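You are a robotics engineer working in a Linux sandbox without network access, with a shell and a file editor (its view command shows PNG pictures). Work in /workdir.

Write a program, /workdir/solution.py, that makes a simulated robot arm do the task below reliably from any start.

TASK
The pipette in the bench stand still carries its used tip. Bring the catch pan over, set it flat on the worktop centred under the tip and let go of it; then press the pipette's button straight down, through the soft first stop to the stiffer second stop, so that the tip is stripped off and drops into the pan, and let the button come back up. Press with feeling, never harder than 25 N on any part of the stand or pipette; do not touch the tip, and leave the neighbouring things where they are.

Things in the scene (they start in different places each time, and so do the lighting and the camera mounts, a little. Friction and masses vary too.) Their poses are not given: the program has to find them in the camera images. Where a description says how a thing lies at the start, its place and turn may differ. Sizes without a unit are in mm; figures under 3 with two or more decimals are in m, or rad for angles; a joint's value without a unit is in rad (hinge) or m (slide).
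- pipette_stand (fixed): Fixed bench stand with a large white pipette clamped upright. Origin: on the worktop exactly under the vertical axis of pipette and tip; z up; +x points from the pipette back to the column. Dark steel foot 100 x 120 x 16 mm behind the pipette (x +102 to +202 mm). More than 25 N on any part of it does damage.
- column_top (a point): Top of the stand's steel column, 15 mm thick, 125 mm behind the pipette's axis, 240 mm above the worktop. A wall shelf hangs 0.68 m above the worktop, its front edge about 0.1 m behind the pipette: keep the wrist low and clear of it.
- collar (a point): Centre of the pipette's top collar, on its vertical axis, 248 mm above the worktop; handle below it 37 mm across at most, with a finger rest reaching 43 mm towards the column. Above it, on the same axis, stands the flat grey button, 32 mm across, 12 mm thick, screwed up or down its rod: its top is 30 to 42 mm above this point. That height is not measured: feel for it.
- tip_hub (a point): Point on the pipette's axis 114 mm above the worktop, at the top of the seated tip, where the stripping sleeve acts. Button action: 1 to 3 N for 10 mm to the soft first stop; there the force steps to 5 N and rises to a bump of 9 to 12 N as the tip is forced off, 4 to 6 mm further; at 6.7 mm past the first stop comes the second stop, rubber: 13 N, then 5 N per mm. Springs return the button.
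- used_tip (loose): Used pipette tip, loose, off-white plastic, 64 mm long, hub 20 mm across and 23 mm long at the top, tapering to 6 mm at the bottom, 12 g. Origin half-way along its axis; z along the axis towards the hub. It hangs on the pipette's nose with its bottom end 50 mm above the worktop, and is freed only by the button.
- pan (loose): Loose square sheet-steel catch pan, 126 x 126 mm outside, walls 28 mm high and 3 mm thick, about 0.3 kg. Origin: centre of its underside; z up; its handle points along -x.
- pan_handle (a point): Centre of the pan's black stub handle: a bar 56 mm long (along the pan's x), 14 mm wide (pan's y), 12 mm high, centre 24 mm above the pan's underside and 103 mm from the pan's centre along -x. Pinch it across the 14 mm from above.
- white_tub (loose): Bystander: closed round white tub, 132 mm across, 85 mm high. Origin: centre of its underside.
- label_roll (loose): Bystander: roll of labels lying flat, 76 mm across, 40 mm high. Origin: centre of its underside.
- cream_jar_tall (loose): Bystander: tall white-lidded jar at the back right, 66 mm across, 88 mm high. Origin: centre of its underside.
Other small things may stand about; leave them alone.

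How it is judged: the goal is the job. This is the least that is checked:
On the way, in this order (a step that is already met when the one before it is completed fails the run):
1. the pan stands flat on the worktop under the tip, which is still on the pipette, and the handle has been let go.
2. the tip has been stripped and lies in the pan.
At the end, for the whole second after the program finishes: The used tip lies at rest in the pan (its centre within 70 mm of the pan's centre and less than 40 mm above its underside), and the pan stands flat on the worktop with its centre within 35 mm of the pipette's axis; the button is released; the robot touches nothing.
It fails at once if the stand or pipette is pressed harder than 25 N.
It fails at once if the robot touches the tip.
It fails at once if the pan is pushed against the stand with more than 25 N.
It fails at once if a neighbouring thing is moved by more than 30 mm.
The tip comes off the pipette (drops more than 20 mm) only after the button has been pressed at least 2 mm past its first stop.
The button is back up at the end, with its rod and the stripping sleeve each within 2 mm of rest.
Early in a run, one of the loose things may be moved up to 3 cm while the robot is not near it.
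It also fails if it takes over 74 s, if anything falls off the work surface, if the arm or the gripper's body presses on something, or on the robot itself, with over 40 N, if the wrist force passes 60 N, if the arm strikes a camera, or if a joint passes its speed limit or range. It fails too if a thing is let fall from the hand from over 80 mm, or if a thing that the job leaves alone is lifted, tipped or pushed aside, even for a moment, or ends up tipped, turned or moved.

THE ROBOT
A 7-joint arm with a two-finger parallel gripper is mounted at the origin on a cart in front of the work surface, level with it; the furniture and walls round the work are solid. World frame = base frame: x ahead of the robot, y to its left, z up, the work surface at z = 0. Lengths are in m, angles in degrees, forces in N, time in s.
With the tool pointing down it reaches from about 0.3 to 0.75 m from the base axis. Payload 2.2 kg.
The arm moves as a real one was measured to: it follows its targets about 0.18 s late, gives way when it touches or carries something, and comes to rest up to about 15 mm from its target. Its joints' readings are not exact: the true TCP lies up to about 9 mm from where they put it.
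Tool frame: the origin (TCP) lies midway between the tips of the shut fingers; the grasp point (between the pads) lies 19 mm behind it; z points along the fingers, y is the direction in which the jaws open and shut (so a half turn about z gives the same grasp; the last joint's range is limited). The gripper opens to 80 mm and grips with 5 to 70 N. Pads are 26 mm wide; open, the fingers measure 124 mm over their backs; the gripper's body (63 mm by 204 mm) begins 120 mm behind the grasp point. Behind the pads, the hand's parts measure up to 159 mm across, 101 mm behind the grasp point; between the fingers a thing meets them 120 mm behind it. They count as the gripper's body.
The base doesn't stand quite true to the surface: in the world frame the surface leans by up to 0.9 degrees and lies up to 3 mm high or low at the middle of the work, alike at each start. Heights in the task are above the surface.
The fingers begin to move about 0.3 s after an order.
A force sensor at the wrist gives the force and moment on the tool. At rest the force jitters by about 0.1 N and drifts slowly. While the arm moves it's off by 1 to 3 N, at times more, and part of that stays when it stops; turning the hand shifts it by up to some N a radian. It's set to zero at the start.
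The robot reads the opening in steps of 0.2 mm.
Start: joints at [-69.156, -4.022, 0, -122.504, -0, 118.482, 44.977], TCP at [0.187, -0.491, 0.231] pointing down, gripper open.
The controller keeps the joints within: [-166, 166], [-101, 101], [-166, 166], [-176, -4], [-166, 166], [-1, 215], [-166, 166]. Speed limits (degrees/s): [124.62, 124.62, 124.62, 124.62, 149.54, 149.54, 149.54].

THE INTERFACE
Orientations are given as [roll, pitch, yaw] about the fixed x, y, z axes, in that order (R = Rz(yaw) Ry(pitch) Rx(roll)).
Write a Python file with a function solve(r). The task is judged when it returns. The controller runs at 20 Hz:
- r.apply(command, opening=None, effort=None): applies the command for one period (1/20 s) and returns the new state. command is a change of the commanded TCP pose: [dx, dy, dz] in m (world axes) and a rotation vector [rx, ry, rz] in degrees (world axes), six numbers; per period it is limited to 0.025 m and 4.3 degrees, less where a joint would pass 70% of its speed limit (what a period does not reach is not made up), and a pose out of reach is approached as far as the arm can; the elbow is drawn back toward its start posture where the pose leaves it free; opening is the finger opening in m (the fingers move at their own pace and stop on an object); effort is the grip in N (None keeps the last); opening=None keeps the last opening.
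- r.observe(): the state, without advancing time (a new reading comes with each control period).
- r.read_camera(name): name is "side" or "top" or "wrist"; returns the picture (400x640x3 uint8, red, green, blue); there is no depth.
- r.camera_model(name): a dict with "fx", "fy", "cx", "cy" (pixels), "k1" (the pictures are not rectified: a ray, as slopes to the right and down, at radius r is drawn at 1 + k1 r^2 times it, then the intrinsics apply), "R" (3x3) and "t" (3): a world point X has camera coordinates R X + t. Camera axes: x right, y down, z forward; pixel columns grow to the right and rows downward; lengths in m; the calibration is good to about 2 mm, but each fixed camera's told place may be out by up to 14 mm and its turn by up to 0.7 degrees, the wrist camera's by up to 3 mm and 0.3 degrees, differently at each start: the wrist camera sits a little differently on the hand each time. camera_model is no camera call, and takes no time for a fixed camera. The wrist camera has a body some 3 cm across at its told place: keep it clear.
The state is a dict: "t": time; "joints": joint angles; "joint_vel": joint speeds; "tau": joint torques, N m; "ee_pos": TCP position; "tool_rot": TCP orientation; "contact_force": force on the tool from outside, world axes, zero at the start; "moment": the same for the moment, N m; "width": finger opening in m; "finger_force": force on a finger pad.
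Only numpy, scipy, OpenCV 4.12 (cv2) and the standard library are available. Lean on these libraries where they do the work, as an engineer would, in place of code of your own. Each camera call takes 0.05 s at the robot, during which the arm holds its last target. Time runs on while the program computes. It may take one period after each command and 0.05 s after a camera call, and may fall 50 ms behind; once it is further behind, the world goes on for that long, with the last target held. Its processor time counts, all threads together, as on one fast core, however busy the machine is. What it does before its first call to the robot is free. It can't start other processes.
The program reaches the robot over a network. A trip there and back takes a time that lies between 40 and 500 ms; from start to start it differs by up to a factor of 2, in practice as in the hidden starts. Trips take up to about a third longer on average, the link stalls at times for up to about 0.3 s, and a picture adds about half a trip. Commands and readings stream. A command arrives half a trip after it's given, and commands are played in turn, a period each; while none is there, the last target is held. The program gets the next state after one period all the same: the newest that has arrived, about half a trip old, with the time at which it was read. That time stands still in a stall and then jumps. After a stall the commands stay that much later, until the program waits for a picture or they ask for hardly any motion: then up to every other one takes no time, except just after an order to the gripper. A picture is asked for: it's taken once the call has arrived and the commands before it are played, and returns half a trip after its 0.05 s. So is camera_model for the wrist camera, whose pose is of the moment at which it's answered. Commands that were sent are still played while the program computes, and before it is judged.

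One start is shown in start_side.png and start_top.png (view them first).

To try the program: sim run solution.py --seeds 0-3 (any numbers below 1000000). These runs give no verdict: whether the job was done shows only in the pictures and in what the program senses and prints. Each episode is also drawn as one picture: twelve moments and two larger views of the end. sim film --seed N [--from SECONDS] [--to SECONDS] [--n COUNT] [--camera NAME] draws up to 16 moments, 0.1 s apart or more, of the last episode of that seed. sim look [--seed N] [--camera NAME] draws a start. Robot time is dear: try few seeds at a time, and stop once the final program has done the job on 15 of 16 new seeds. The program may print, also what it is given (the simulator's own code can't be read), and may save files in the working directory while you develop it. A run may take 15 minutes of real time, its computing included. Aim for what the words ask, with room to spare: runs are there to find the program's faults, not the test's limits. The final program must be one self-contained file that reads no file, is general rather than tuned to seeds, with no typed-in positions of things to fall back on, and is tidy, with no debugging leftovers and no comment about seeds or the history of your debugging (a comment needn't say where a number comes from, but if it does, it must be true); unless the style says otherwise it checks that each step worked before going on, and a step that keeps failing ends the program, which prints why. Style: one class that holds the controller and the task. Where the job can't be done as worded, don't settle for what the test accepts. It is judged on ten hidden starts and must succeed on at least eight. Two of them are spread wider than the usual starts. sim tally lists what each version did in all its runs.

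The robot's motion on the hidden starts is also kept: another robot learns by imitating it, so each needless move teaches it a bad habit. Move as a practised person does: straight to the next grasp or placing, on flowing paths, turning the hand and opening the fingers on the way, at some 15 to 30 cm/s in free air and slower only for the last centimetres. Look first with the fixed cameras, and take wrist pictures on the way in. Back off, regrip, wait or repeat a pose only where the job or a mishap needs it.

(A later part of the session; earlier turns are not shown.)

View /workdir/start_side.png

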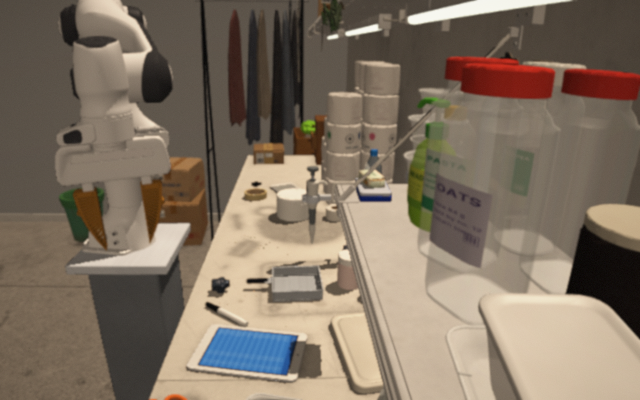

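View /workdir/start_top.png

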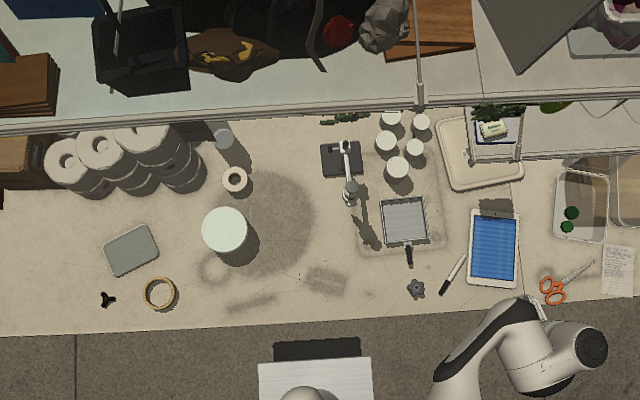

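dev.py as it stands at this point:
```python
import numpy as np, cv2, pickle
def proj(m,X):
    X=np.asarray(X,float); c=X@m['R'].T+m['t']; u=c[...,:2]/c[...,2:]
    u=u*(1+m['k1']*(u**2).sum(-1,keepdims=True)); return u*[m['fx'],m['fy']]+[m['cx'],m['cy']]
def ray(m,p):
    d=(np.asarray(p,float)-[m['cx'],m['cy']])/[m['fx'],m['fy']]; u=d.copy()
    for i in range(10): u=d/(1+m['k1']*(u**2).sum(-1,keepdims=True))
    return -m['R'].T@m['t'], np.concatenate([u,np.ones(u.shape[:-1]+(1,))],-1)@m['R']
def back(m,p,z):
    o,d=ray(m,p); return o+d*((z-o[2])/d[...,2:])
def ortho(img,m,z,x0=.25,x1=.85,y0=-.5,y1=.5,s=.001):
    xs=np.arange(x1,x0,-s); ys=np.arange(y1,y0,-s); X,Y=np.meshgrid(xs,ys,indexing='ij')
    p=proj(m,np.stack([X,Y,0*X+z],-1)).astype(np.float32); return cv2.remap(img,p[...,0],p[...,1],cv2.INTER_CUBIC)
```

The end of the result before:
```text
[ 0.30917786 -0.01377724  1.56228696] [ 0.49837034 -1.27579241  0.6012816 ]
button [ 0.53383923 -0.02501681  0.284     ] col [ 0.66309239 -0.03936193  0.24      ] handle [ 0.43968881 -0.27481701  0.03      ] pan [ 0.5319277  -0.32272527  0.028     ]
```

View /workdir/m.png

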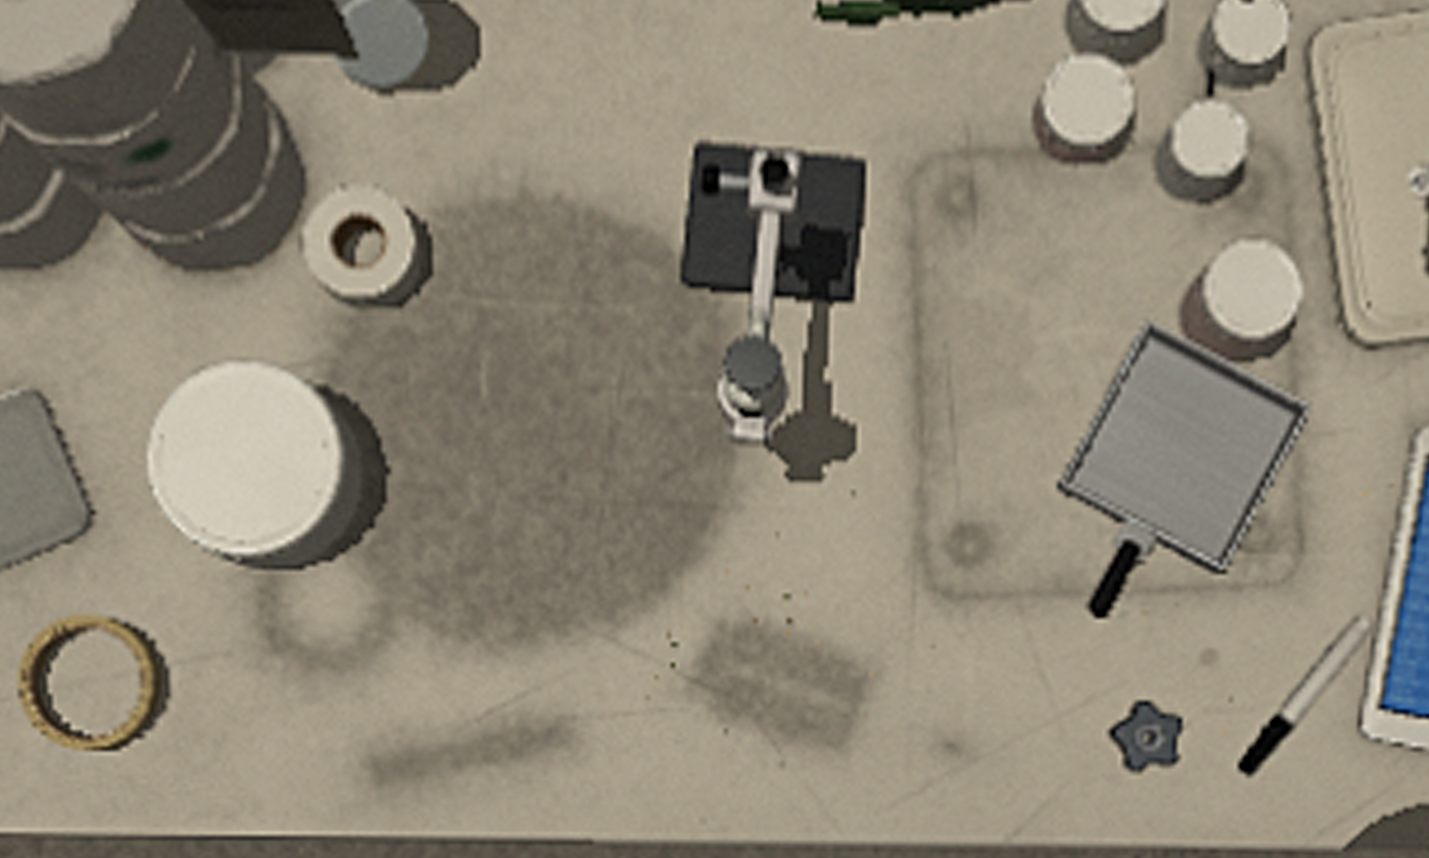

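```bash
cd /workdir; cat > explore.py <<'E'
import numpy as np, cv2, pickle, time
from scipy.spatial.transform import Rotation as Ro, Slerp
def solve(r):
    log=[];pics=[]
    s=r.observe(); P=[s['ee_pos'].copy(), Ro.from_euler('xyz',s['tool_rot'],degrees=True)]
    def step(p,R,op=None):
        s=r.apply(np.r_[p-P[0],(R*P[1].inv()).as_rotvec(degrees=True)],opening=op); P[0]=p;P[1]=R
        log.append((p,R.as_euler('xyz',degrees=True),s)); return s
    def go(p,yaw,tilt,T,op=None,hold=14):
        p=np.array(p,float);p0=P[0];sl=Slerp([0,1],Ro.concatenate([P[1],Ro.from_euler('xyz',[180,-tilt,yaw],degrees=True)]));n=int(T*20)
        for i in range(1,n+1):
            u=i/n;u=u*u*(3-2*u); step(p0+(p-p0)*u,sl(u),op)
        for i in range(hold): s=step(P[0],P[1])
    def pic():
        t0=r.observe()['t'];im=r.read_camera('wrist');s=r.observe();m=r.camera_model('wrist');pics.append((im,m,s))
        print(len(pics)-1,round(t0,2),round(s['t'],2),round(r.observe()['t'],2),'err',((s['ee_pos']-P[0])*1000).round(1),s['tool_rot'].round(1),s['contact_force'].round(1),s['joints'].round(0))
    pic()
    go([.42,-.27,.13],-27,10,2.0,.04);pic()
    go([.43,-.27,.06],-27,10,1.0);pic()
    go([.37,-.12,.10],15,10,1.5,.014);pic()
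    go([.36,-.025,.04],0,10,1.2);pic()
    go([.40,-.025,.30],0,15,1.8,0);pic()
    go([.49,-.025,.33],0,15,1.2);pic()
    go([.45,-.20,.28],60,30,2);pic()
    go([.50,-.17,.15],70,45,1.5);pic()
    go([.42,-.12,.05],0,10,2.5)
    f0=r.observe()['contact_force'][2]
    for i in range(200):
        s=step(P[0]-[0,0,.0007],P[1])
        if s['contact_force'][2]-f0>14:break
    for i in range(20): step(P[0],P[1])
    pic()
    go([.42,-.12,.05],0,10,1.5)
    pickle.dump((log,pics),open('ex.pkl','wb'))
E
sim run explore.py --seeds 0
python3 -c "
from dev import *
log,pics=pickle.load(open('ex.pkl','rb'))
I=[p[0][...,::-1] for p in pics]
cv2.imwrite('m.png',np.vstack([np.hstack(I[k:k+3]) for k in (1,4,7)]))
"; python3 -c "import matplotlib"
```

View /workdir/m.png

```text
seed 0: ran (32.21 s)
  peaks (forces smoothed over 0.04 s; joint_speed as a share of its limit): {'wrist_N': 18.96, 'joint_speed': 0.51}
  printed:
    0 0.0 0.09 0.13 err [ 0. -0. -0.] [-1.80e+02 -1.00e-01 -6.92e+01] [-0.1 -0.1  0.1] [ -69.   -4.    0. -122.    0.  118.   45.]
    1 2.83 2.95 2.98 err [-0.7  0.4  3.8] [179.6  -9.5 -28.2] [-1.  -0.1 -0.4] [ -44.   -7.   11. -145.    3.  147.   38.]
    2 4.68 4.8 4.84 err [-1.   3.4  1.4] [-179.5   -9.5  -27.4] [-1.  -0.1 -0.5] [ -39.    3.    7. -146.    3.  159.   38.]
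    3 7.04 7.16 7.2 err [ 5.6 -5.1 -3. ] [179.3  -9.1  14. ] [-1.9 -0.7 -0.3] [ -24.  -19.    4. -163.   12.  152.    1.]
    4 9.1 9.21 9.25 err [ 1.2 -3.2  2.4] [179.7  -9.5   1.1] [-1.9 -0.9 -0.3] [ -18.  -15.   18. -171.   19.  166.   26.]
    5 11.75 11.93 11.97 err [ 2.1 -0.5 -3.7] [179.9 -15.3   0.5] [-1.6 -0.8 -0.4] [ -14.  -43.    9. -152.   10.  124.   33.]
    6 13.87 13.98 14.03 err [-5.1  1.5 -2.9] [-179.8  -15.1    0.5] [-1.8 -0.6 -0.3] [ -10.  -27.    5. -136.    5.  124.   38.]
    7 16.73 16.88 16.93 err [-4.   1.4 -2.6] [-180.   -28.6   58.9] [-1.4 -2.  -0.7] [  -9.  -12.  -29. -126.   24.  111.  -61.]
    8 19.12 19.23 19.27 err [-3.7  2.6 -2. ] [-179.   -43.8   68.5] [-1.6 -1.6 -0.8] [ -29.   14.  -11. -120.   46.  108.  -89.]
    9 28.18 28.48 28.52 err [-0.3  0.4 20.4] [-180.   -10.4   -0.9] [-9.5  0.4 16.9] [ -22.    5.    7. -159.   16.  173.   16.]
seed 0 drawn, picture: /workdir/pics/film_2_0.png
1 run
Traceback (most recent call last):
  File "<string>", line 1, in <module>
    import matplotlib
ModuleNotFoundError: No module named 'matplotlib'
```

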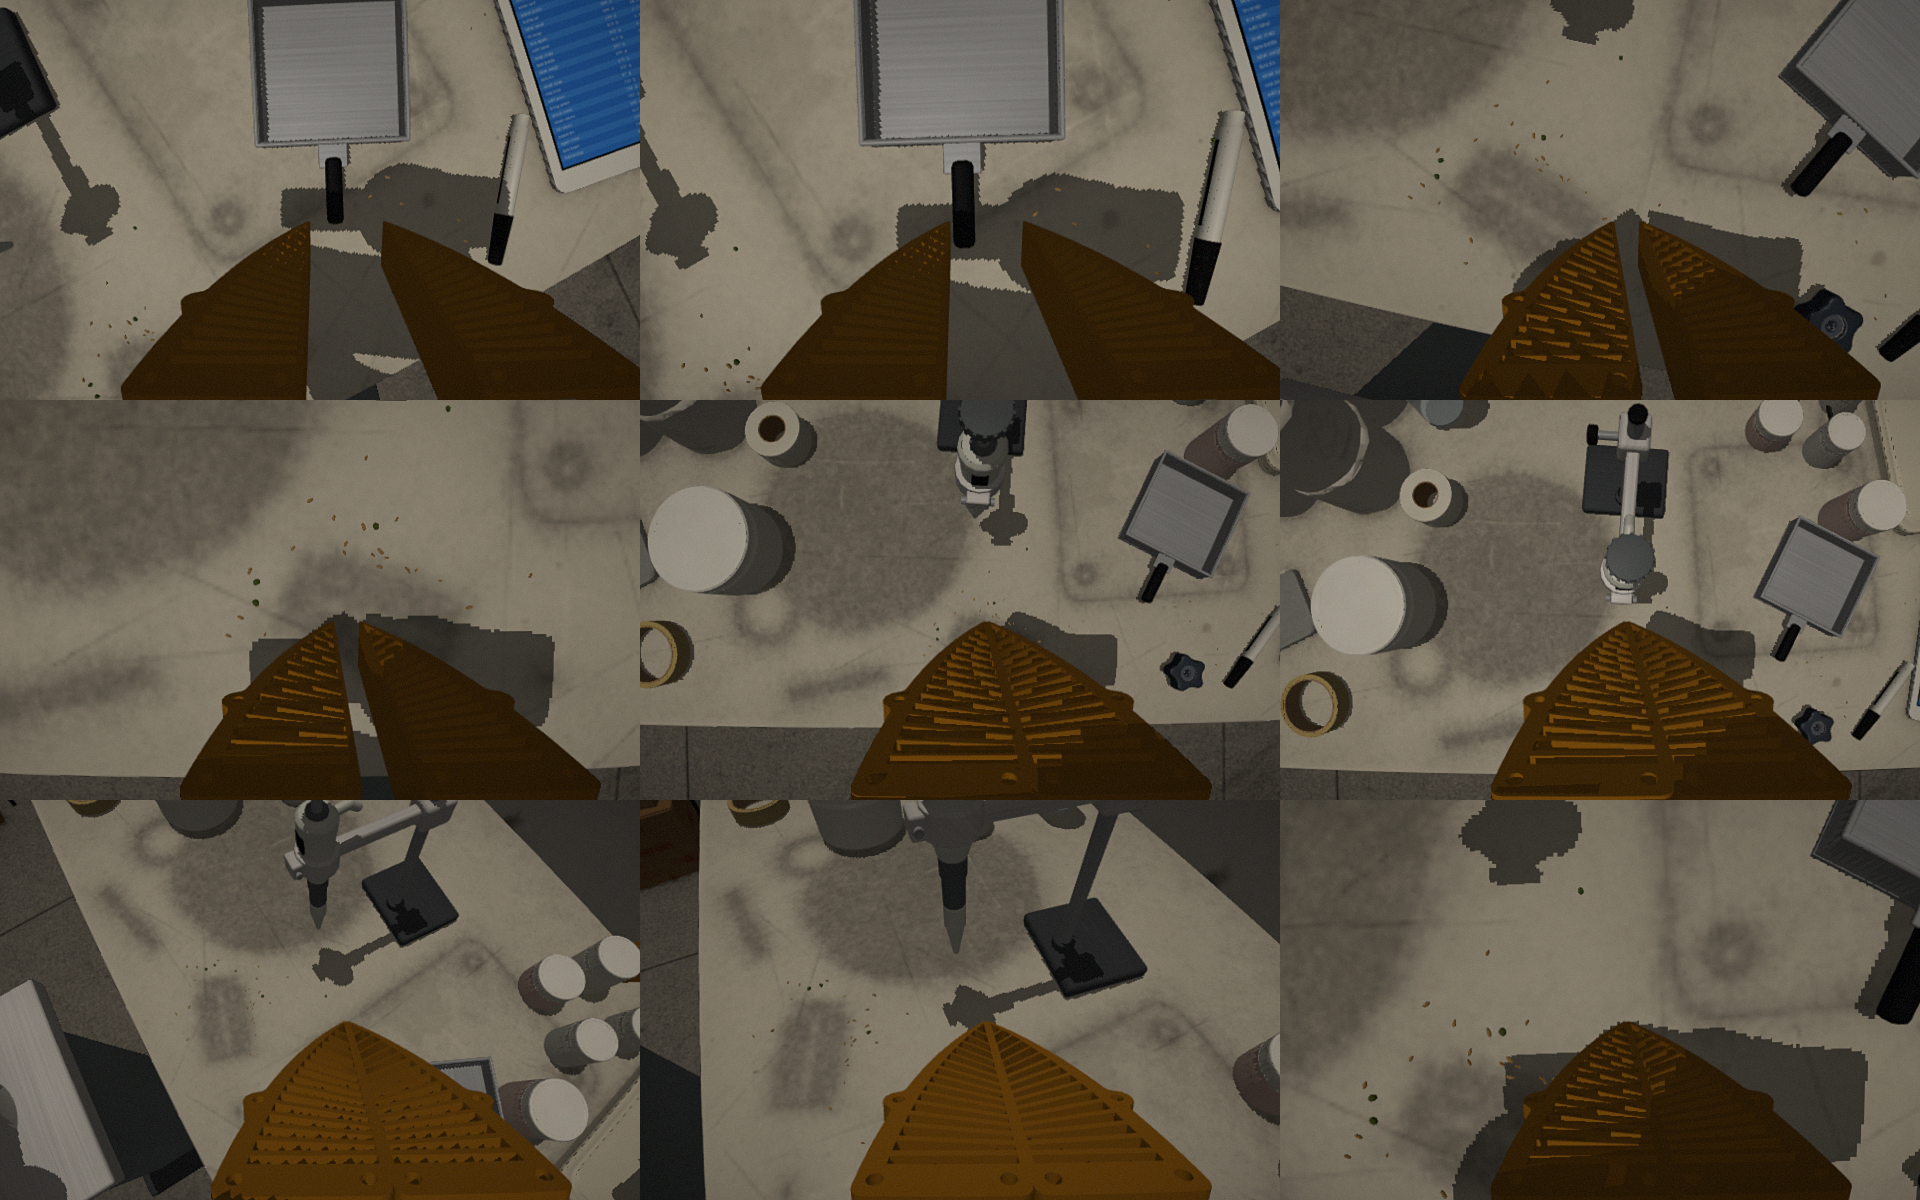

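```bash
cd /workdir; python3 -c "
from dev import *
from scipy.spatial.transform import Rotation as Ro
np.set_printoptions(precision=1,suppress=True,linewidth=200)
log,pics=pickle.load(open('ex.pkl','rb'))
for i in list(range(0,90,3))+list(range(len(log)-170,len(log)-20,3)):
    p,e,s=log[i]; print(i,round(s['t'],2),p*1000,(s['ee_pos']-p)*1000,s['contact_force'],s['moment']*10)
np.set_printoptions(precision=4)
for im,m,s in pics:
    R=Ro.from_euler('xyz',s['tool_rot'],degrees=True).as_matrix()
    print(R.T@(-m['R'].T@m['t']-s['ee_pos']),Ro.from_matrix(m['R']@R).as_euler('xyz',degrees=True),proj(m,s['ee_pos']),s['width'])
I=[cv2.resize(np.clip(pics[k][0][y:y+200,x:x+240,::-1]*1.8,0,255).astype('u1'),None,fx=3.3,fy=3.3,interpolation=cv2.INTER_CUBIC) for k,x,y in ((5,220,0),(6,230,10),(7,240,0),(8,270,0))]
cv2.imwrite('m.png',np.vstack([np.hstack(I[:2]),np.hstack(I[2:])]))
"
```

View /workdir/m.png

View /workdir/pics/film_2_0.png

```text
0 0.18 [ 187.4 -490.6  231.9] [-0.4 -0.4  0.2] [ 0.1  0.1 -0.1] [ 0.2 -0.1  0. ]
3 0.33 [ 193.5 -484.8  229.2] [-6.5 -6.2  2.9] [-0.3  0.1 -0.2] [-0.2  0.2 -0.1]
6 0.48 [ 205.9 -473.   223.8] [-16.1 -16.5   7.9] [-0.5 -0.5  0.1] [-0.5  0.8 -0. ]
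9 0.63 [ 223.4 -456.5  216.1] [-23.6 -26.6  11.2] [-0.9 -0.  -0.2] [-0.5  0.7 -0.1]
12 0.78 [ 244.8 -436.1  206.7] [-28.  -34.5  12.5] [-1.4 -0.3  0.2] [-0.3  0.6 -0. ]
15 0.93 [ 269.  -413.2  196.1] [-31.3 -39.7  13.9] [-0.7 -0.5 -0.9] [-0.   0.7 -0. ]
18 1.08 [ 294.7 -388.8  184.9] [-32.9 -42.   15.2] [-0.7  0.6  0.3] [ 0.4  0.7 -0. ]
21 1.23 [ 320.9 -364.   173.4] [-33.  -41.9  15.6] [-0.7  0.2 -0.3] [ 0.6  1.1 -0. ]
24 1.38 [ 346.3 -339.9  162.3] [-31.9 -40.1  15.1] [-0.3  1.  -0. ] [1.  1.4 0.1]
27 1.53 [ 369.7 -317.7  152. ] [-29.6 -36.7  13.7] [-1.2  0.4 -0.9] [ 1.1  1.7 -0. ]
30 1.68 [ 389.9 -298.5  143.2] [-26.9 -31.4  12.9] [-1.   0.  -0.6] [1.4 2.2 0. ]
33 1.83 [ 405.8 -283.4  136.2] [-23.4 -24.6  13.1] [-0.9  0.3 -0.4] [1.9 2.6 0.2]
36 1.98 [ 416.3 -273.5  131.6] [-17.8 -16.7  12. ] [-0.9 -0.  -0.3] [2.1 2.9 0.1]
39 2.13 [ 420. -270.  130.] [-9.5 -7.7  8.3] [-1.   0.4 -0.2] [2.2 2.9 0.3]
42 2.28 [ 420. -270.  130.] [-2.8 -1.2  4.6] [-0.8  0.5 -0.3] [2.1 2.9 0.3]
45 2.43 [ 420. -270.  130.] [-1.   0.6  3.4] [-1.2 -0.1 -0.6] [ 1.6  3.3 -0.1]
48 2.58 [ 420. -270.  130.] [-0.9  0.4  3.5] [-1.  -0.1 -0.5] [1.5 3.5 0. ]
51 2.73 [ 420. -270.  130.] [-1.   0.2  3.6] [-1.1 -0.1 -0.6] [1.4 3.5 0. ]
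54 3.03 [ 420.1 -270.   129.5] [-0.7  0.6  4.4] [-1.  -0.3 -0.5] [1.4 3.5 0. ]
57 3.18 [ 421.  -270.   122.7] [-1.5  0.7 11.1] [-1.  -0.2 -0.5] [ 1.4  3.5 -0. ]
60 3.33 [ 422.8 -270.   110.3] [-2.5  0.8 21.2] [-1.1 -0.2  0. ] [ 1.4  3.6 -0. ]
63 3.48 [ 425. -270.   95.] [-3.2  1.5 27.7] [-1.2  0.3  0.1] [1.4 3.7 0.1]
66 3.63 [ 427.2 -270.    79.7] [-3.4  2.5 28.7] [-1.6 -0.3 -1. ] [1.4 3.6 0.2]
69 3.78 [ 429.  -270.    67.3] [-2.9  3.1 24.8] [-1.1 -0.4  0. ] [1.4 3.5 0. ]
72 3.93 [ 429.9 -270.    60.5] [-2.1  3.2 16.5] [-1.5  0.2 -1.1] [ 1.2  3.7 -0. ]
75 4.08 [ 430. -270.   60.] [-1.5  3.4  5.9] [-1.  -0.5 -0.7] [1.2 3.7 0.1]
78 4.23 [ 430. -270.   60.] [-1.3  3.6  1.5] [-0.9 -0.2 -0.6] [1.3 3.5 0. ]
81 4.38 [ 430. -270.   60.] [-1.   3.6  1.4] [-1.1 -0.2 -0.4] [1.1 3.5 0.1]
84 4.53 [ 430. -270.   60.] [-0.9  3.5  1.4] [-1.1 -0.  -0.6] [ 1.3  3.6 -0. ]
87 4.68 [ 430. -270.   60.] [-1.   3.5  1.4] [-1.3 -0.3 -0.2] [ 1.3  3.5 -0. ]
408 21.93 [ 420. -120.   50.] [ 5.1  2.7 -2. ] [-1.7 -0.4  0.2] [-1.1  4.7  0.1]
411 22.07 [ 420. -120.   50.] [ 4.6  2.7 -2.2] [-1.7 -0.6 -0.1] [-0.8  4.2  0.1]
414 22.23 [ 420. -120.   50.] [ 4.6  2.7 -2.2] [-1.6 -0.5 -0.3] [-0.9  4.2  0.2]
417 22.38 [ 420. -120.   50.] [ 4.4  1.9 -2.2] [-1.4 -0.2 -0.1] [-0.6  4.4  0.2]
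420 22.52 [ 420.  -120.    49.3] [ 4.1  0.6 -1.5] [-1.6 -0.5 -0.3] [-0.9  4.4  0. ]
423 22.68 [ 420.  -120.    47.2] [4.  0.3 0.6] [-1.5 -0.9 -0.4] [-0.8  4.1  0.1]
426 22.82 [ 420.  -120.    45.1] [3.7 0.5 2.3] [-1.4 -0.  -0.4] [-0.7  4.1  0.2]
429 22.98 [ 420. -120.   43.] [3.1 0.6 3.8] [-1.6 -0.4 -0.2] [-0.8  4.3  0.2]
432 23.12 [ 420.  -120.    40.9] [2.4 0.7 5.3] [-1.7 -0.7  0.1] [-0.8  4.3  0.2]
435 23.27 [ 420.  -120.    38.8] [1.9 0.8 6.6] [-1.8 -0.4 -0.3] [-0.8  4.4  0.2]
438 23.43 [ 420.  -120.    36.7] [1.7 0.8 7.1] [-1.5 -0.5 -0. ] [-0.7  4.4  0.1]
441 23.57 [ 420.  -120.    34.6] [1.6 0.8 7.1] [-1.4 -0.6 -0.2] [-0.8  4.4  0.1]
444 23.73 [ 420.  -120.    32.5] [1.5 0.8 6.9] [-1.8 -0.7 -0. ] [-0.6  4.4  0.1]
447 23.88 [ 420.  -120.    30.4] [1.4 0.7 6.8] [-1.6 -0.6  0.3] [-0.7  4.5  0.2]
450 24.02 [ 420.  -120.    28.3] [1.3 0.7 6.7] [-1.7 -0.3 -0.4] [-0.8  4.3  0.1]
453 24.18 [ 420.  -120.    26.2] [1.2 0.7 6.7] [-1.6 -0.5 -0.1] [-0.6  4.3 -0. ]
456 24.32 [ 420.  -120.    24.1] [1.1 0.6 6.7] [-1.6 -0.7  0.3] [-0.8  4.2 -0. ]
459 24.48 [ 420. -120.   22.] [1.  0.6 6.6] [-2.  -0.6 -0.1] [-0.7  4.4  0.2]
462 24.62 [ 420.  -120.    19.9] [0.9 0.6 6.6] [-1.4 -0.5  0. ] [-0.5  4.3  0.1]
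465 24.77 [ 420.  -120.    17.8] [0.7 0.5 6.6] [-2.  -0.5 -0.1] [-0.4  4.3  0.2]
468 24.93 [ 420.  -120.    15.7] [0.5 0.5 6.5] [-1.8 -0.4 -0.2] [-0.4  4.4  0.2]
471 25.07 [ 420.  -120.    13.6] [0.3 0.5 6.5] [-1.5 -0.7 -0.3] [-0.5  4.2  0. ]
474 25.23 [ 420.  -120.    11.5] [0.1 0.5 6.5] [-1.5 -0.8 -0.2] [-0.6  4.3  0.2]
477 25.38 [ 420.  -120.     9.4] [-0.1  0.5  6.4] [-1.6 -0.7 -0. ] [-0.6  4.3  0.1]
480 25.52 [ 420.  -120.     7.3] [-0.3  0.6  6.4] [-1.5 -0.7 -0.2] [-0.5  4.2  0.2]
483 25.68 [ 420.  -120.     5.2] [-0.6  0.7  6.4] [-1.8 -0.5 -0.1] [-0.4  4.3  0. ]
486 25.82 [ 420.  -120.     3.1] [-0.9  0.6  6.4] [-1.8 -0.6 -0.2] [-0.4  4.2  0.1]
489 25.98 [ 420. -120.    1.] [-1.2  0.4  6.4] [-2.  -0.5  0.1] [-0.3  4.2  0.2]
492 26.12 [ 420.  -120.    -1.1] [-1.1  0.2  7. ] [-2.3  0.1  2.9] [1.8 5.5 0.4]
495 26.27 [ 420.  -120.    -3.2] [-0.9  0.2  9. ] [-3.2 -0.1  3.5] [1.7 7.1 0.3]
498 26.43 [ 420.  -120.    -5.3] [-0.7  0.3 10.8] [-4.6 -0.3  5.8] [ 1.2 10.6  0.4]
501 26.57 [ 420.  -120.    -7.4] [-0.5  0.3 12.7] [-5.6 -0.5  7.8] [ 0.4 13.   0.3]
504 26.73 [ 420.  -120.    -9.5] [-0.4  0.4 14.6] [-6.9 -0.6 10. ] [ 0.1 16.1  0.3]
507 26.88 [ 420.  -120.   -11.6] [-0.3  0.4 16.5] [-7.7 -0.6 11.9] [ 0.1 17.5  0.2]
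510 26.92 [ 420.  -120.   -13.7] [-0.3  0.4 18.6] [-7.8 -0.5 12.3] [ 0.4 17.8  0.5]
513 27.18 [ 420.  -120.   -15.8] [-0.3  0.4 20.6] [-8.4 -0.2 14. ] [ 1.1 18.9  0.4]
516 27.32 [ 420.  -120.   -15.8] [-0.3  0.4 20.6] [-8.4  0.1 14.7] [ 1.4 19.4  0.4]
519 27.48 [ 420.  -120.   -15.8] [-0.3  0.4 20.4] [-9.6  0.4 16.6] [ 2.3 20.9  0.5]
522 27.62 [ 420.  -120.   -15.8] [-0.3  0.4 20.4] [-9.5  0.2 17.1] [ 2.5 21.2  0.6]
525 27.77 [ 420.  -120.   -15.8] [-0.3  0.4 20.4] [-9.7  0.3 16.9] [ 2.5 21.   0.7]
528 27.93 [ 420.  -120.   -15.8] [-0.3  0.4 20.4] [-9.7  0.2 17. ] [ 2.6 21.1  0.6]
531 28.07 [ 420.  -120.   -15.8] [-0.3  0.4 20.4] [-9.6  0.3 17.2] [ 2.6 20.9  0.6]
534 28.57 [ 420.  -120.   -15.6] [-0.3  0.4 20.2] [-9.4  0.3 16.8] [ 2.7 20.7  0.6]
537 28.72 [ 420.  -120.   -12.6] [-0.3  0.4 17.2] [-9.4  0.4 16.8] [ 3.  20.7  0.7]
540 28.87 [ 420.  -120.    -6.7] [-0.3  0.4 11.3] [-9.3  0.6 16.9] [ 3.  20.7  0.5]
543 29.02 [ 420.  -120.     1.3] [-0.2  0.4  3.5] [-9.3  0.7 15.6] [ 3.1 21.5  0.6]
546 29.17 [ 420.  -120.    10.6] [-0.   0.4 -5.2] [-6.5 -0.8  8.4] [ 0.1 15.9  0.2]
549 29.32 [ 420.  -120.    20.4] [  0.3   0.9 -13.7] [-2.  -1.   0.7] [-1.4  4.9 -0.1]
552 29.47 [ 420.  -120.    29.9] [ -0.    1.7 -20.2] [-1.6 -0.3 -0.6] [-0.4  4.6  0.1]
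555 29.62 [ 420.  -120.    38.5] [  0.2   1.1 -21.1] [-2.1  0.  -1.1] [-0.5  4.4  0.1]
[ 0.0693 -0.0165 -0.1851] [ -0.0408  13.5187 -89.9444] [346.4325 240.6042] 0.08041
[ 0.0694 -0.0165 -0.1851] [ -0.0542  13.5145 -89.9452] [346.5367 240.6261] 0.040018
[ 0.0693 -0.0165 -0.1851] [ -0.0378  13.5183 -89.9432] [346.4247 240.6121] 0.040018
[ 0.0694 -0.0165 -0.1851] [ -0.0482  13.5131 -89.9452] [346.4966 240.651 ] 0.014025
[ 0.0694 -0.0165 -0.1851] [ -0.0415  13.5178 -89.946 ] [346.4352 240.6195] 0.014025
[ 0.0693 -0.0165 -0.1852] [ -0.046   13.5144 -89.9463] [346.4875 240.5436] 0.000374
[ 0.0693 -0.0165 -0.1851] [ -0.0429  13.5167 -89.9453] [346.4383 240.5975] 0.000374
[ 0.0693 -0.0165 -0.1851] [ -0.0423  13.5246 -89.9453] [346.4786 240.5452] 0.000374
[ 0.0693 -0.0165 -0.1851] [ -0.0288  13.4546 -89.9403] [346.349  240.9501] 0.000374
[ 0.0693 -0.0165 -0.1851] [ -0.0428  13.5157 -89.9474] [346.4225 240.6225] 0.000374
```

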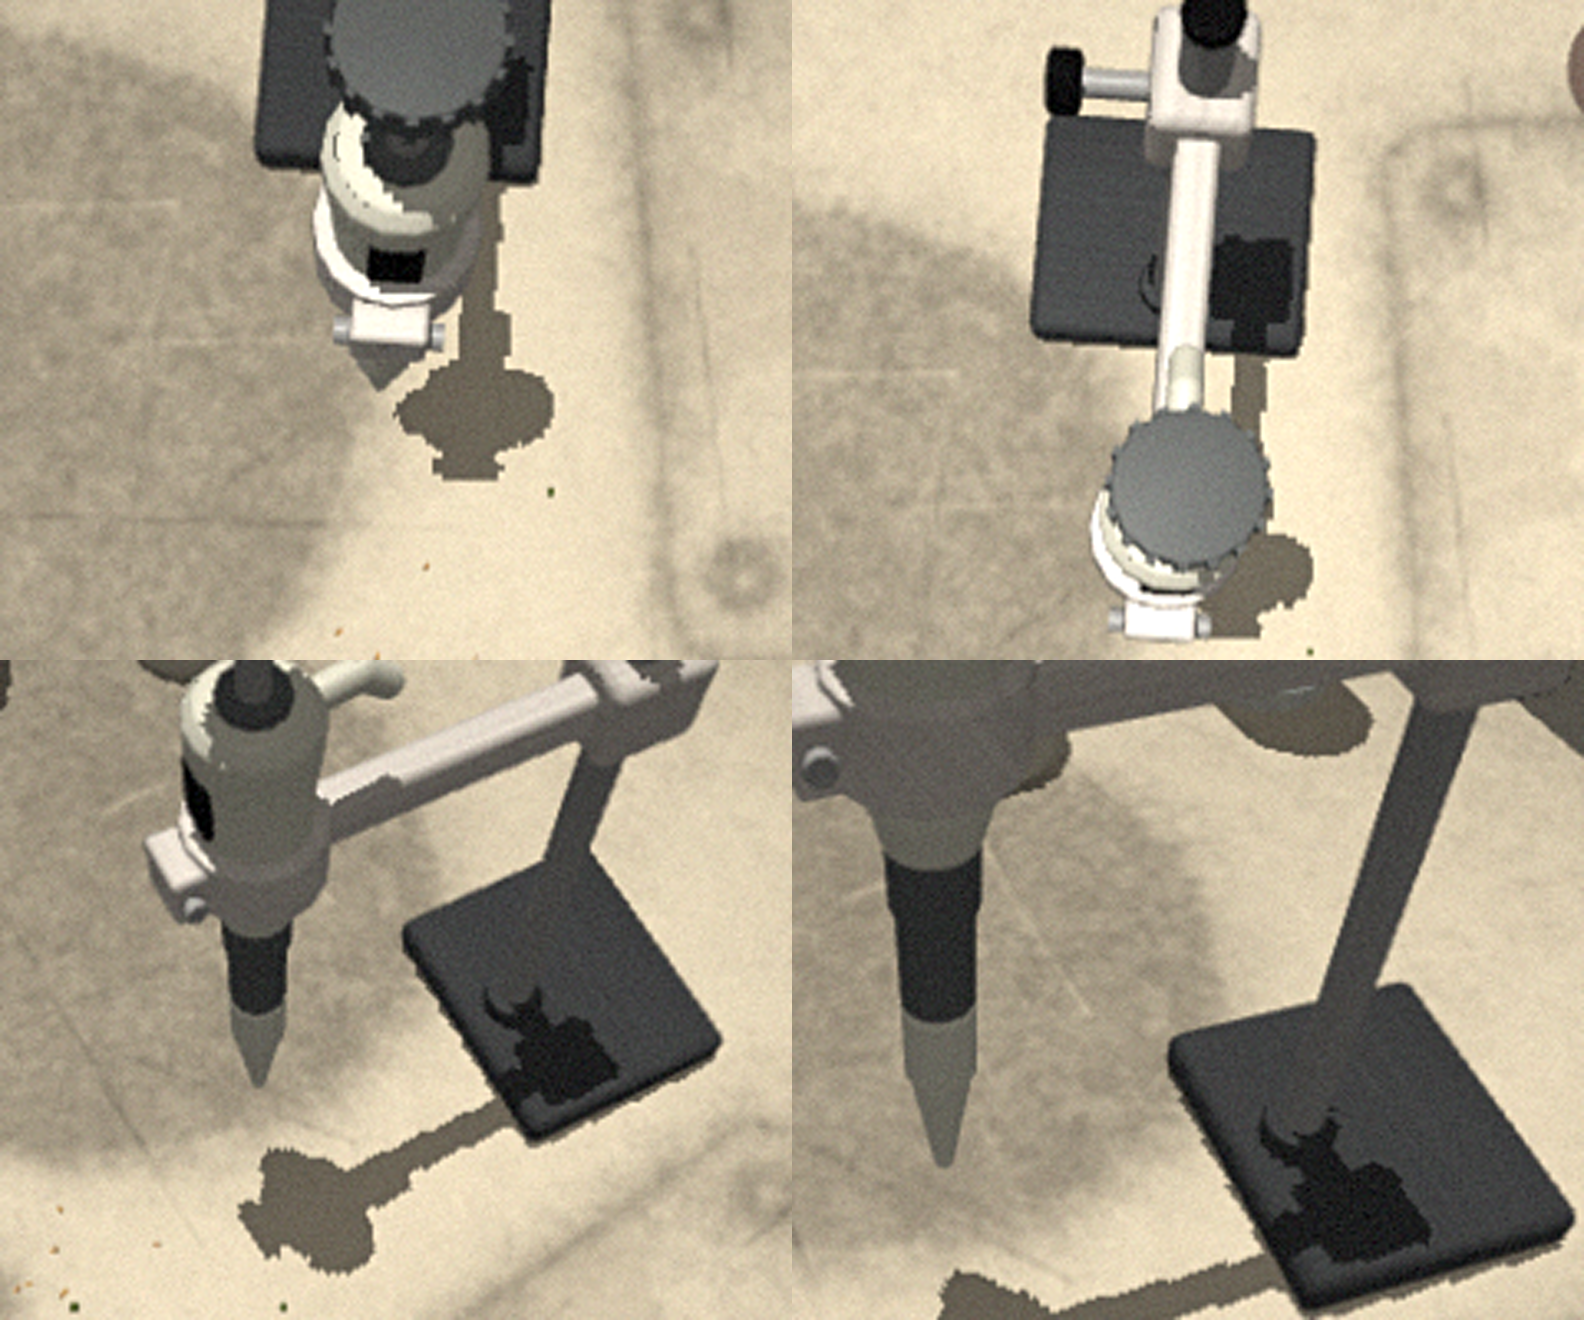

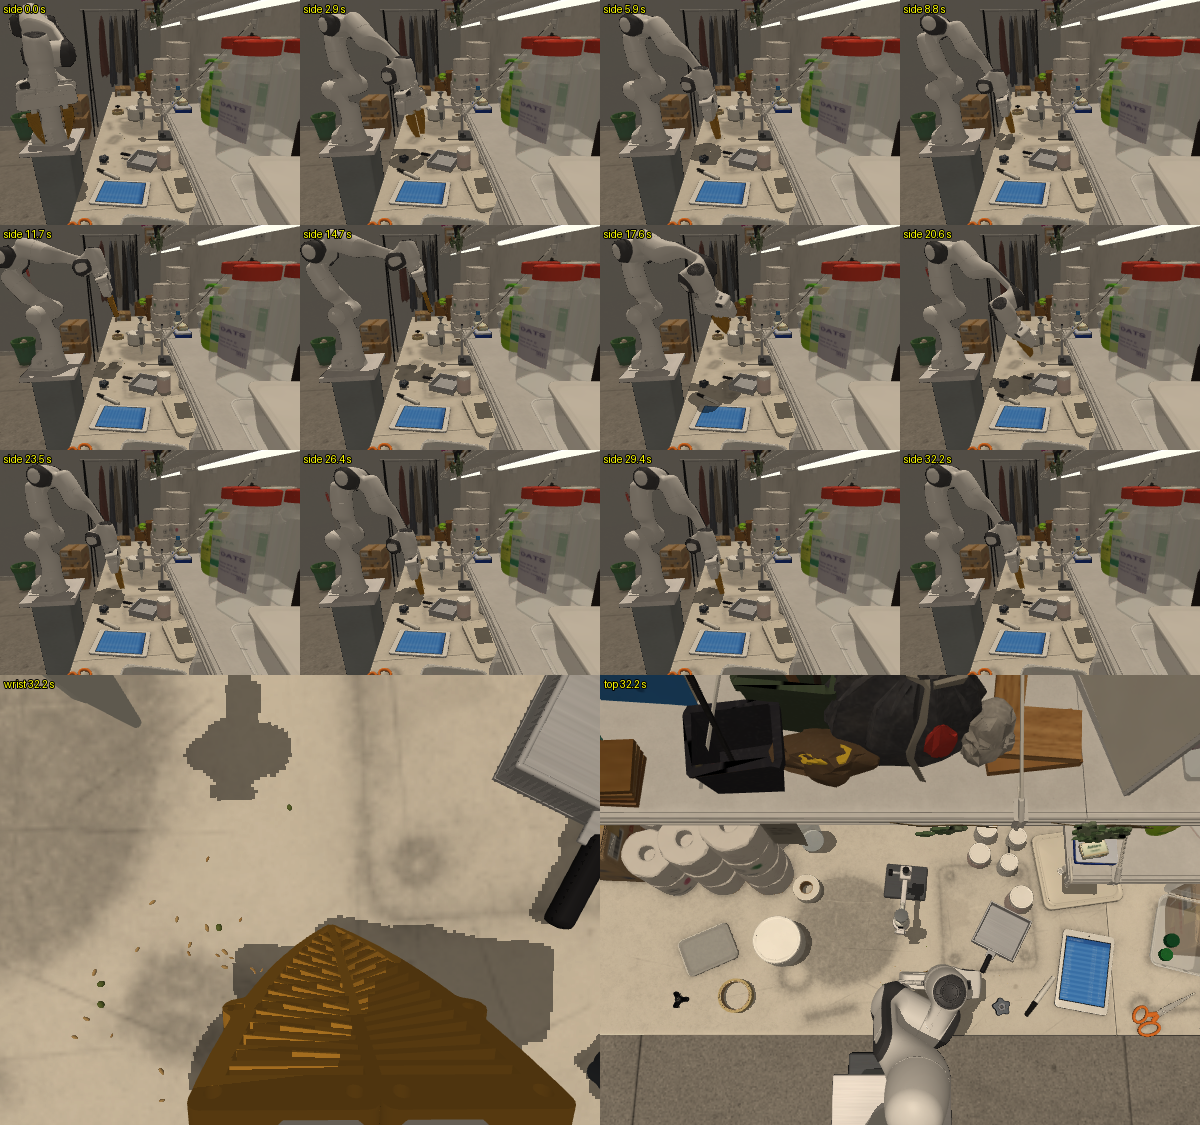

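```bash
cd /workdir; cat > tri.py <<'E'
from dev import *
np.set_printoptions(precision=1,suppress=True,linewidth=200)
log,pics=pickle.load(open('ex.pkl','rb'))
off={5:(220,0,0,0),6:(230,10,792,0),7:(240,0,0,660),8:(270,0,792,660)}
def tri(**k):
    A=0;b=0;L=[]
    for n,p in k.items():
        i=int(n[1]);x,y,X,Y=off[i];o,d=ray(pics[i][1],[(p[0]-X+.5)/3.3-.5+x,(p[1]-Y+.5)/3.3-.5+y]);d/=np.linalg.norm(d);M=np.eye(3)-np.outer(d,d);A=A+M;b=b+M@o;L.append((M,o))
    X=np.linalg.solve(A,b);return X*1000,np.array([np.linalg.norm(M@(X-o))*1000 for M,o in L])
print('tip',tri(p5=(381,392),p7=(259,1088),p8=(945,1166)))
print('footFL',tri(p5=(254,163),p6=(1030,333),p7=(403,925),p8=(1168,1043)))
print('footFR',tri(p5=(540,180),p6=(1303,352),p7=(528,1136),p8=(1300,1305)))
print('footBR',tri(p6=(1316,133),p7=(722,1038),p8=(1578,1212)))
print('footBL',tri(p6=(1047,116),p7=(588,845),p8=(1408,982)))
print('lugFR',tri(p5=(430,343),p6=(1194,640),p7=(178,890)))
print('lugFL',tri(p5=(352,338),p6=(1126,637),p7=(145,845)))
print('button',tri(p5=(420,35),p6=(1190,488)))
print('arm end R',tri(p6=(1216,142),p7=(600,700)))
print('sleeve bottom',tri(p7=(259,998),p8=(940,1005)))
print('sleeve top',tri(p7=(256,915),p8=(933,845)))
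m=pickle.load(open('probe0.pkl','rb'))['top'][1]
print('shelf',back(m,[320,113],.68))
E
python3 tri.py
cat > cams.py <<'E'
from dev import *
import glob
im0,m0=pickle.load(open('probe0.pkl','rb'))['top']
K=np.array([[m0['fx'],0,m0['cx']],[0,m0['fy'],m0['cy']],[0,0,1]]);D=np.array([m0['k1'],0,0,0])
S=cv2.SIFT_create(contrastThreshold=.01);g=lambda i:cv2.createCLAHE(2).apply(cv2.cvtColor(i,cv2.COLOR_RGB2GRAY))
mask=np.zeros((400,640),'u1');mask[170:330]=1
k0,d0=S.detectAndCompute(g(im0),mask);X=back(m0,np.array([k.pt for k in k0]),.003);out={}
for s in range(len(glob.glob('looks/top_*'))):
    im=cv2.imread(f'looks/top_{s}.png')[...,::-1].copy();k,d=S.detectAndCompute(g(im),None)
    M=[a for a,b in cv2.BFMatcher().knnMatch(d0,d,k=2) if a.distance<.8*b.distance]
    ok,rv,tv,inl=cv2.solvePnPRansac(X[[a.queryIdx for a in M]],np.array([k[a.trainIdx].pt for a in M]),K,D,cv2.Rodrigues(m0['R'])[0],m0['t'].reshape(3,1).copy(),True,500,2)
    m=dict(m0,R=cv2.Rodrigues(rv)[0],t=tv.ravel());out[s]=(im,m);print(s,len(inl),(-m['R'].T@m['t']).round(2),end='; ')
pickle.dump(out,open('tops.pkl','wb'))
E
for s in $(seq 48 95); do f=$(sim look --seed $s --camera top | cut -d' ' -f2); mv $f looks/top_$s.png; done; python3 cams.py
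```

```text
tip (array([529.9, -32.5,  45.6]), array([5. , 4.6, 2.6]))
footFL (array([640.9,  20.3,   4.7]), array([3.3, 5.4, 4.9, 5. ]))
footFR (array([629.6, -99.8,  11.4]), array([5.3, 8. , 6.5, 6.8]))
footBR (array([ 726.8, -105.2,   16.1]), array([7.7, 5.4, 4.4]))
footBL (array([739.1,  12.7,   6.4]), array([5.9, 5.2, 4.8]))
lugFR (array([505.1, -36.9, 197.2]), array([3.7, 2.3, 5.4]))
lugFL (array([505.9, -17.5, 194.8]), array([4.7, 2.5, 6.1]))
button (array([536.1, -26.8, 292.3]), array([1.5, 1.5]))
arm end R (array([646.1, -42. , 193. ]), array([4.9, 4.9]))
sleeve bottom (array([524. , -40.3, 123.7]), array([0.4, 0.4]))
sleeve top (array([524.2, -37.9, 168.1]), array([0.3, 0.3]))
shelf [ 0.6 -0.   0.7]
0 252 [ 0.32 -0.01  1.56]; 1 115 [ 0.36 -0.03  1.57]; 2 134 [ 0.34 -0.03  1.59]; 3 129 [ 0.39 -0.03  1.59]; 4 80 [ 0.35 -0.07  1.56]; 5 72 [ 0.35 -0.04  1.6 ]; 6 84 [ 0.3  -0.02  1.59]; 7 104 [ 0.32 -0.02  1.56]; 8 87 [ 0.33 -0.01  1.58]; 9 55 [ 0.44 -0.01  1.59]; 10 91 [ 0.41 -0.04  1.6 ]; 11 163 [ 0.3  -0.03  1.56]; 12 91 [ 0.28 -0.05  1.59]; 13 186 [ 0.32 -0.04  1.56]; 14 103 [ 0.32 -0.05  1.56]; 15 60 [ 0.27 -0.05  1.55]; 16 74 [ 0.3  -0.04  1.59]; 17 98 [ 0.33 -0.02  1.56]; 18 112 [ 0.36 -0.04  1.59]; 19 102 [ 0.4  -0.04  1.59]; 20 39 [ 0.33 -0.02  1.58]; 21 90 [ 0.42 -0.05  1.6 ]; 22 87 [ 0.33 -0.04  1.59]; 23 52 [ 0.36 -0.02  1.6 ]; 24 84 [ 0.31 -0.03  1.56]; 25 45 [ 0.66 -0.04  1.62]; 26 117 [ 0.39 -0.04  1.6 ]; 27 92 [ 0.36 -0.04  1.61]; 28 160 [ 0.29 -0.03  1.56]; 29 214 [ 0.32 -0.03  1.58]; 30 95 [ 0.38 -0.02  1.59]; 31 102 [ 0.31 -0.02  1.59]; 32 51 [ 0.41 -0.04  1.6 ]; 33 53 [ 0.44 -0.04  1.58]; 34 91 [ 0.4  -0.03  1.57]; 35 110 [ 0.37 -0.03  1.58]; 36 82 [ 0.35 -0.05  1.57]; 37 96 [ 0.4  -0.02  1.58]; 38 84 [ 0.54 -0.02  1.56]; 39 120 [ 0.3  -0.04  1.58]; 40 84 [ 0.38 -0.04  1.56]; 41 113 [ 0.33 -0.03  1.57]; 42 103 [ 0.3  -0.06  1.57]; 43 117 [ 0.38 -0.02  1.58]; 44 91 [ 0.35 -0.03  1.58]; 45 64 [ 0.36 -0.05  1.58]; 46 58 [ 0.33 -0.01  1.57]; 47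 95 [ 0.43 -0.03  1.56]; 48 77 [ 0.35 -0.01  1.59]; 49 96 [ 0.37 -0.03  1.59]; 50 129 [ 0.41 -0.02  1.59]; 51 47 [ 0.45 -0.06  1.58]; 52 70 [ 0.36 -0.02  1.59]; 53 114 [ 0.52 -0.02  1.58]; 54 113 [ 0.36 -0.03  1.6 ]; 55 98 [ 0.29 -0.    1.56]; 56 90 [ 0.38 -0.03  1.6 ]; 57 111 [ 0.32 -0.03  1.57]; 58 94 [ 0.39 -0.05  1.59]; 59 60 [ 0.68 -0.08  1.55]; 60 64 [ 0.38 -0.05  1.57]; 61 113 [ 0.31 -0.02  1.57]; 62 42 [ 0.64 -0.03  1.56]; 63 75 [ 0.43 -0.    1.58]; 64 62 [ 0.43 -0.02  1.58]; 65 96 [ 0.43 -0.04  1.58]; 66 96 [ 0.42 -0.04  1.59]; 67 43 [ 0.49 -0.03  1.6 ]; 68 39 [ 0.38 -0.04  1.6 ]; 69 85 [ 0.44 -0.05  1.59]; 70 65 [ 0.32 -0.02  1.58]; 71 107 [ 0.3  -0.02  1.59]; 72 158 [ 0.33 -0.02  1.58]; 73 103 [ 0.34 -0.03  1.59]; 74 54 [ 0.37 -0.05  1.56]; 75 136 [ 0.32 -0.03  1.59]; 76 78 [ 0.35 -0.02  1.57]; 77 82 [ 0.28 -0.04  1.59]; 78 130 [ 0.32 -0.04  1.57]; 79 109 [ 0.32 -0.04  1.56]; 80 129 [ 0.41 -0.04  1.58]; 81 133 [ 0.38 -0.04  1.6 ]; 82 72 [ 0.33 -0.02  1.6 ]; 83 84 [ 0.3  -0.04  1.56]; 84 94 [ 0.34 -0.04  1.56]; 85 200 [ 0.33 -0.02  1.58]; 86 72 [ 0.26 -0.05  1.57]; 87 129 [ 0.34 -0.03  1.59]; 88 122 [ 0.33 -0.03  1.57]; 89 100 [0.31 0.01 1.59]; 90 93 [ 0.37 -0.06  1.57]; 91 107 [ 0.32 -0.03  1.56]; 92 115 [ 0.37 -0.04  1.59]; 93 72 [ 0.38 -0.04  1.59]; 94 48 [ 0.38 -0.02  1.59]; 95 76 [ 0.35 -0.02  1.56];
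```

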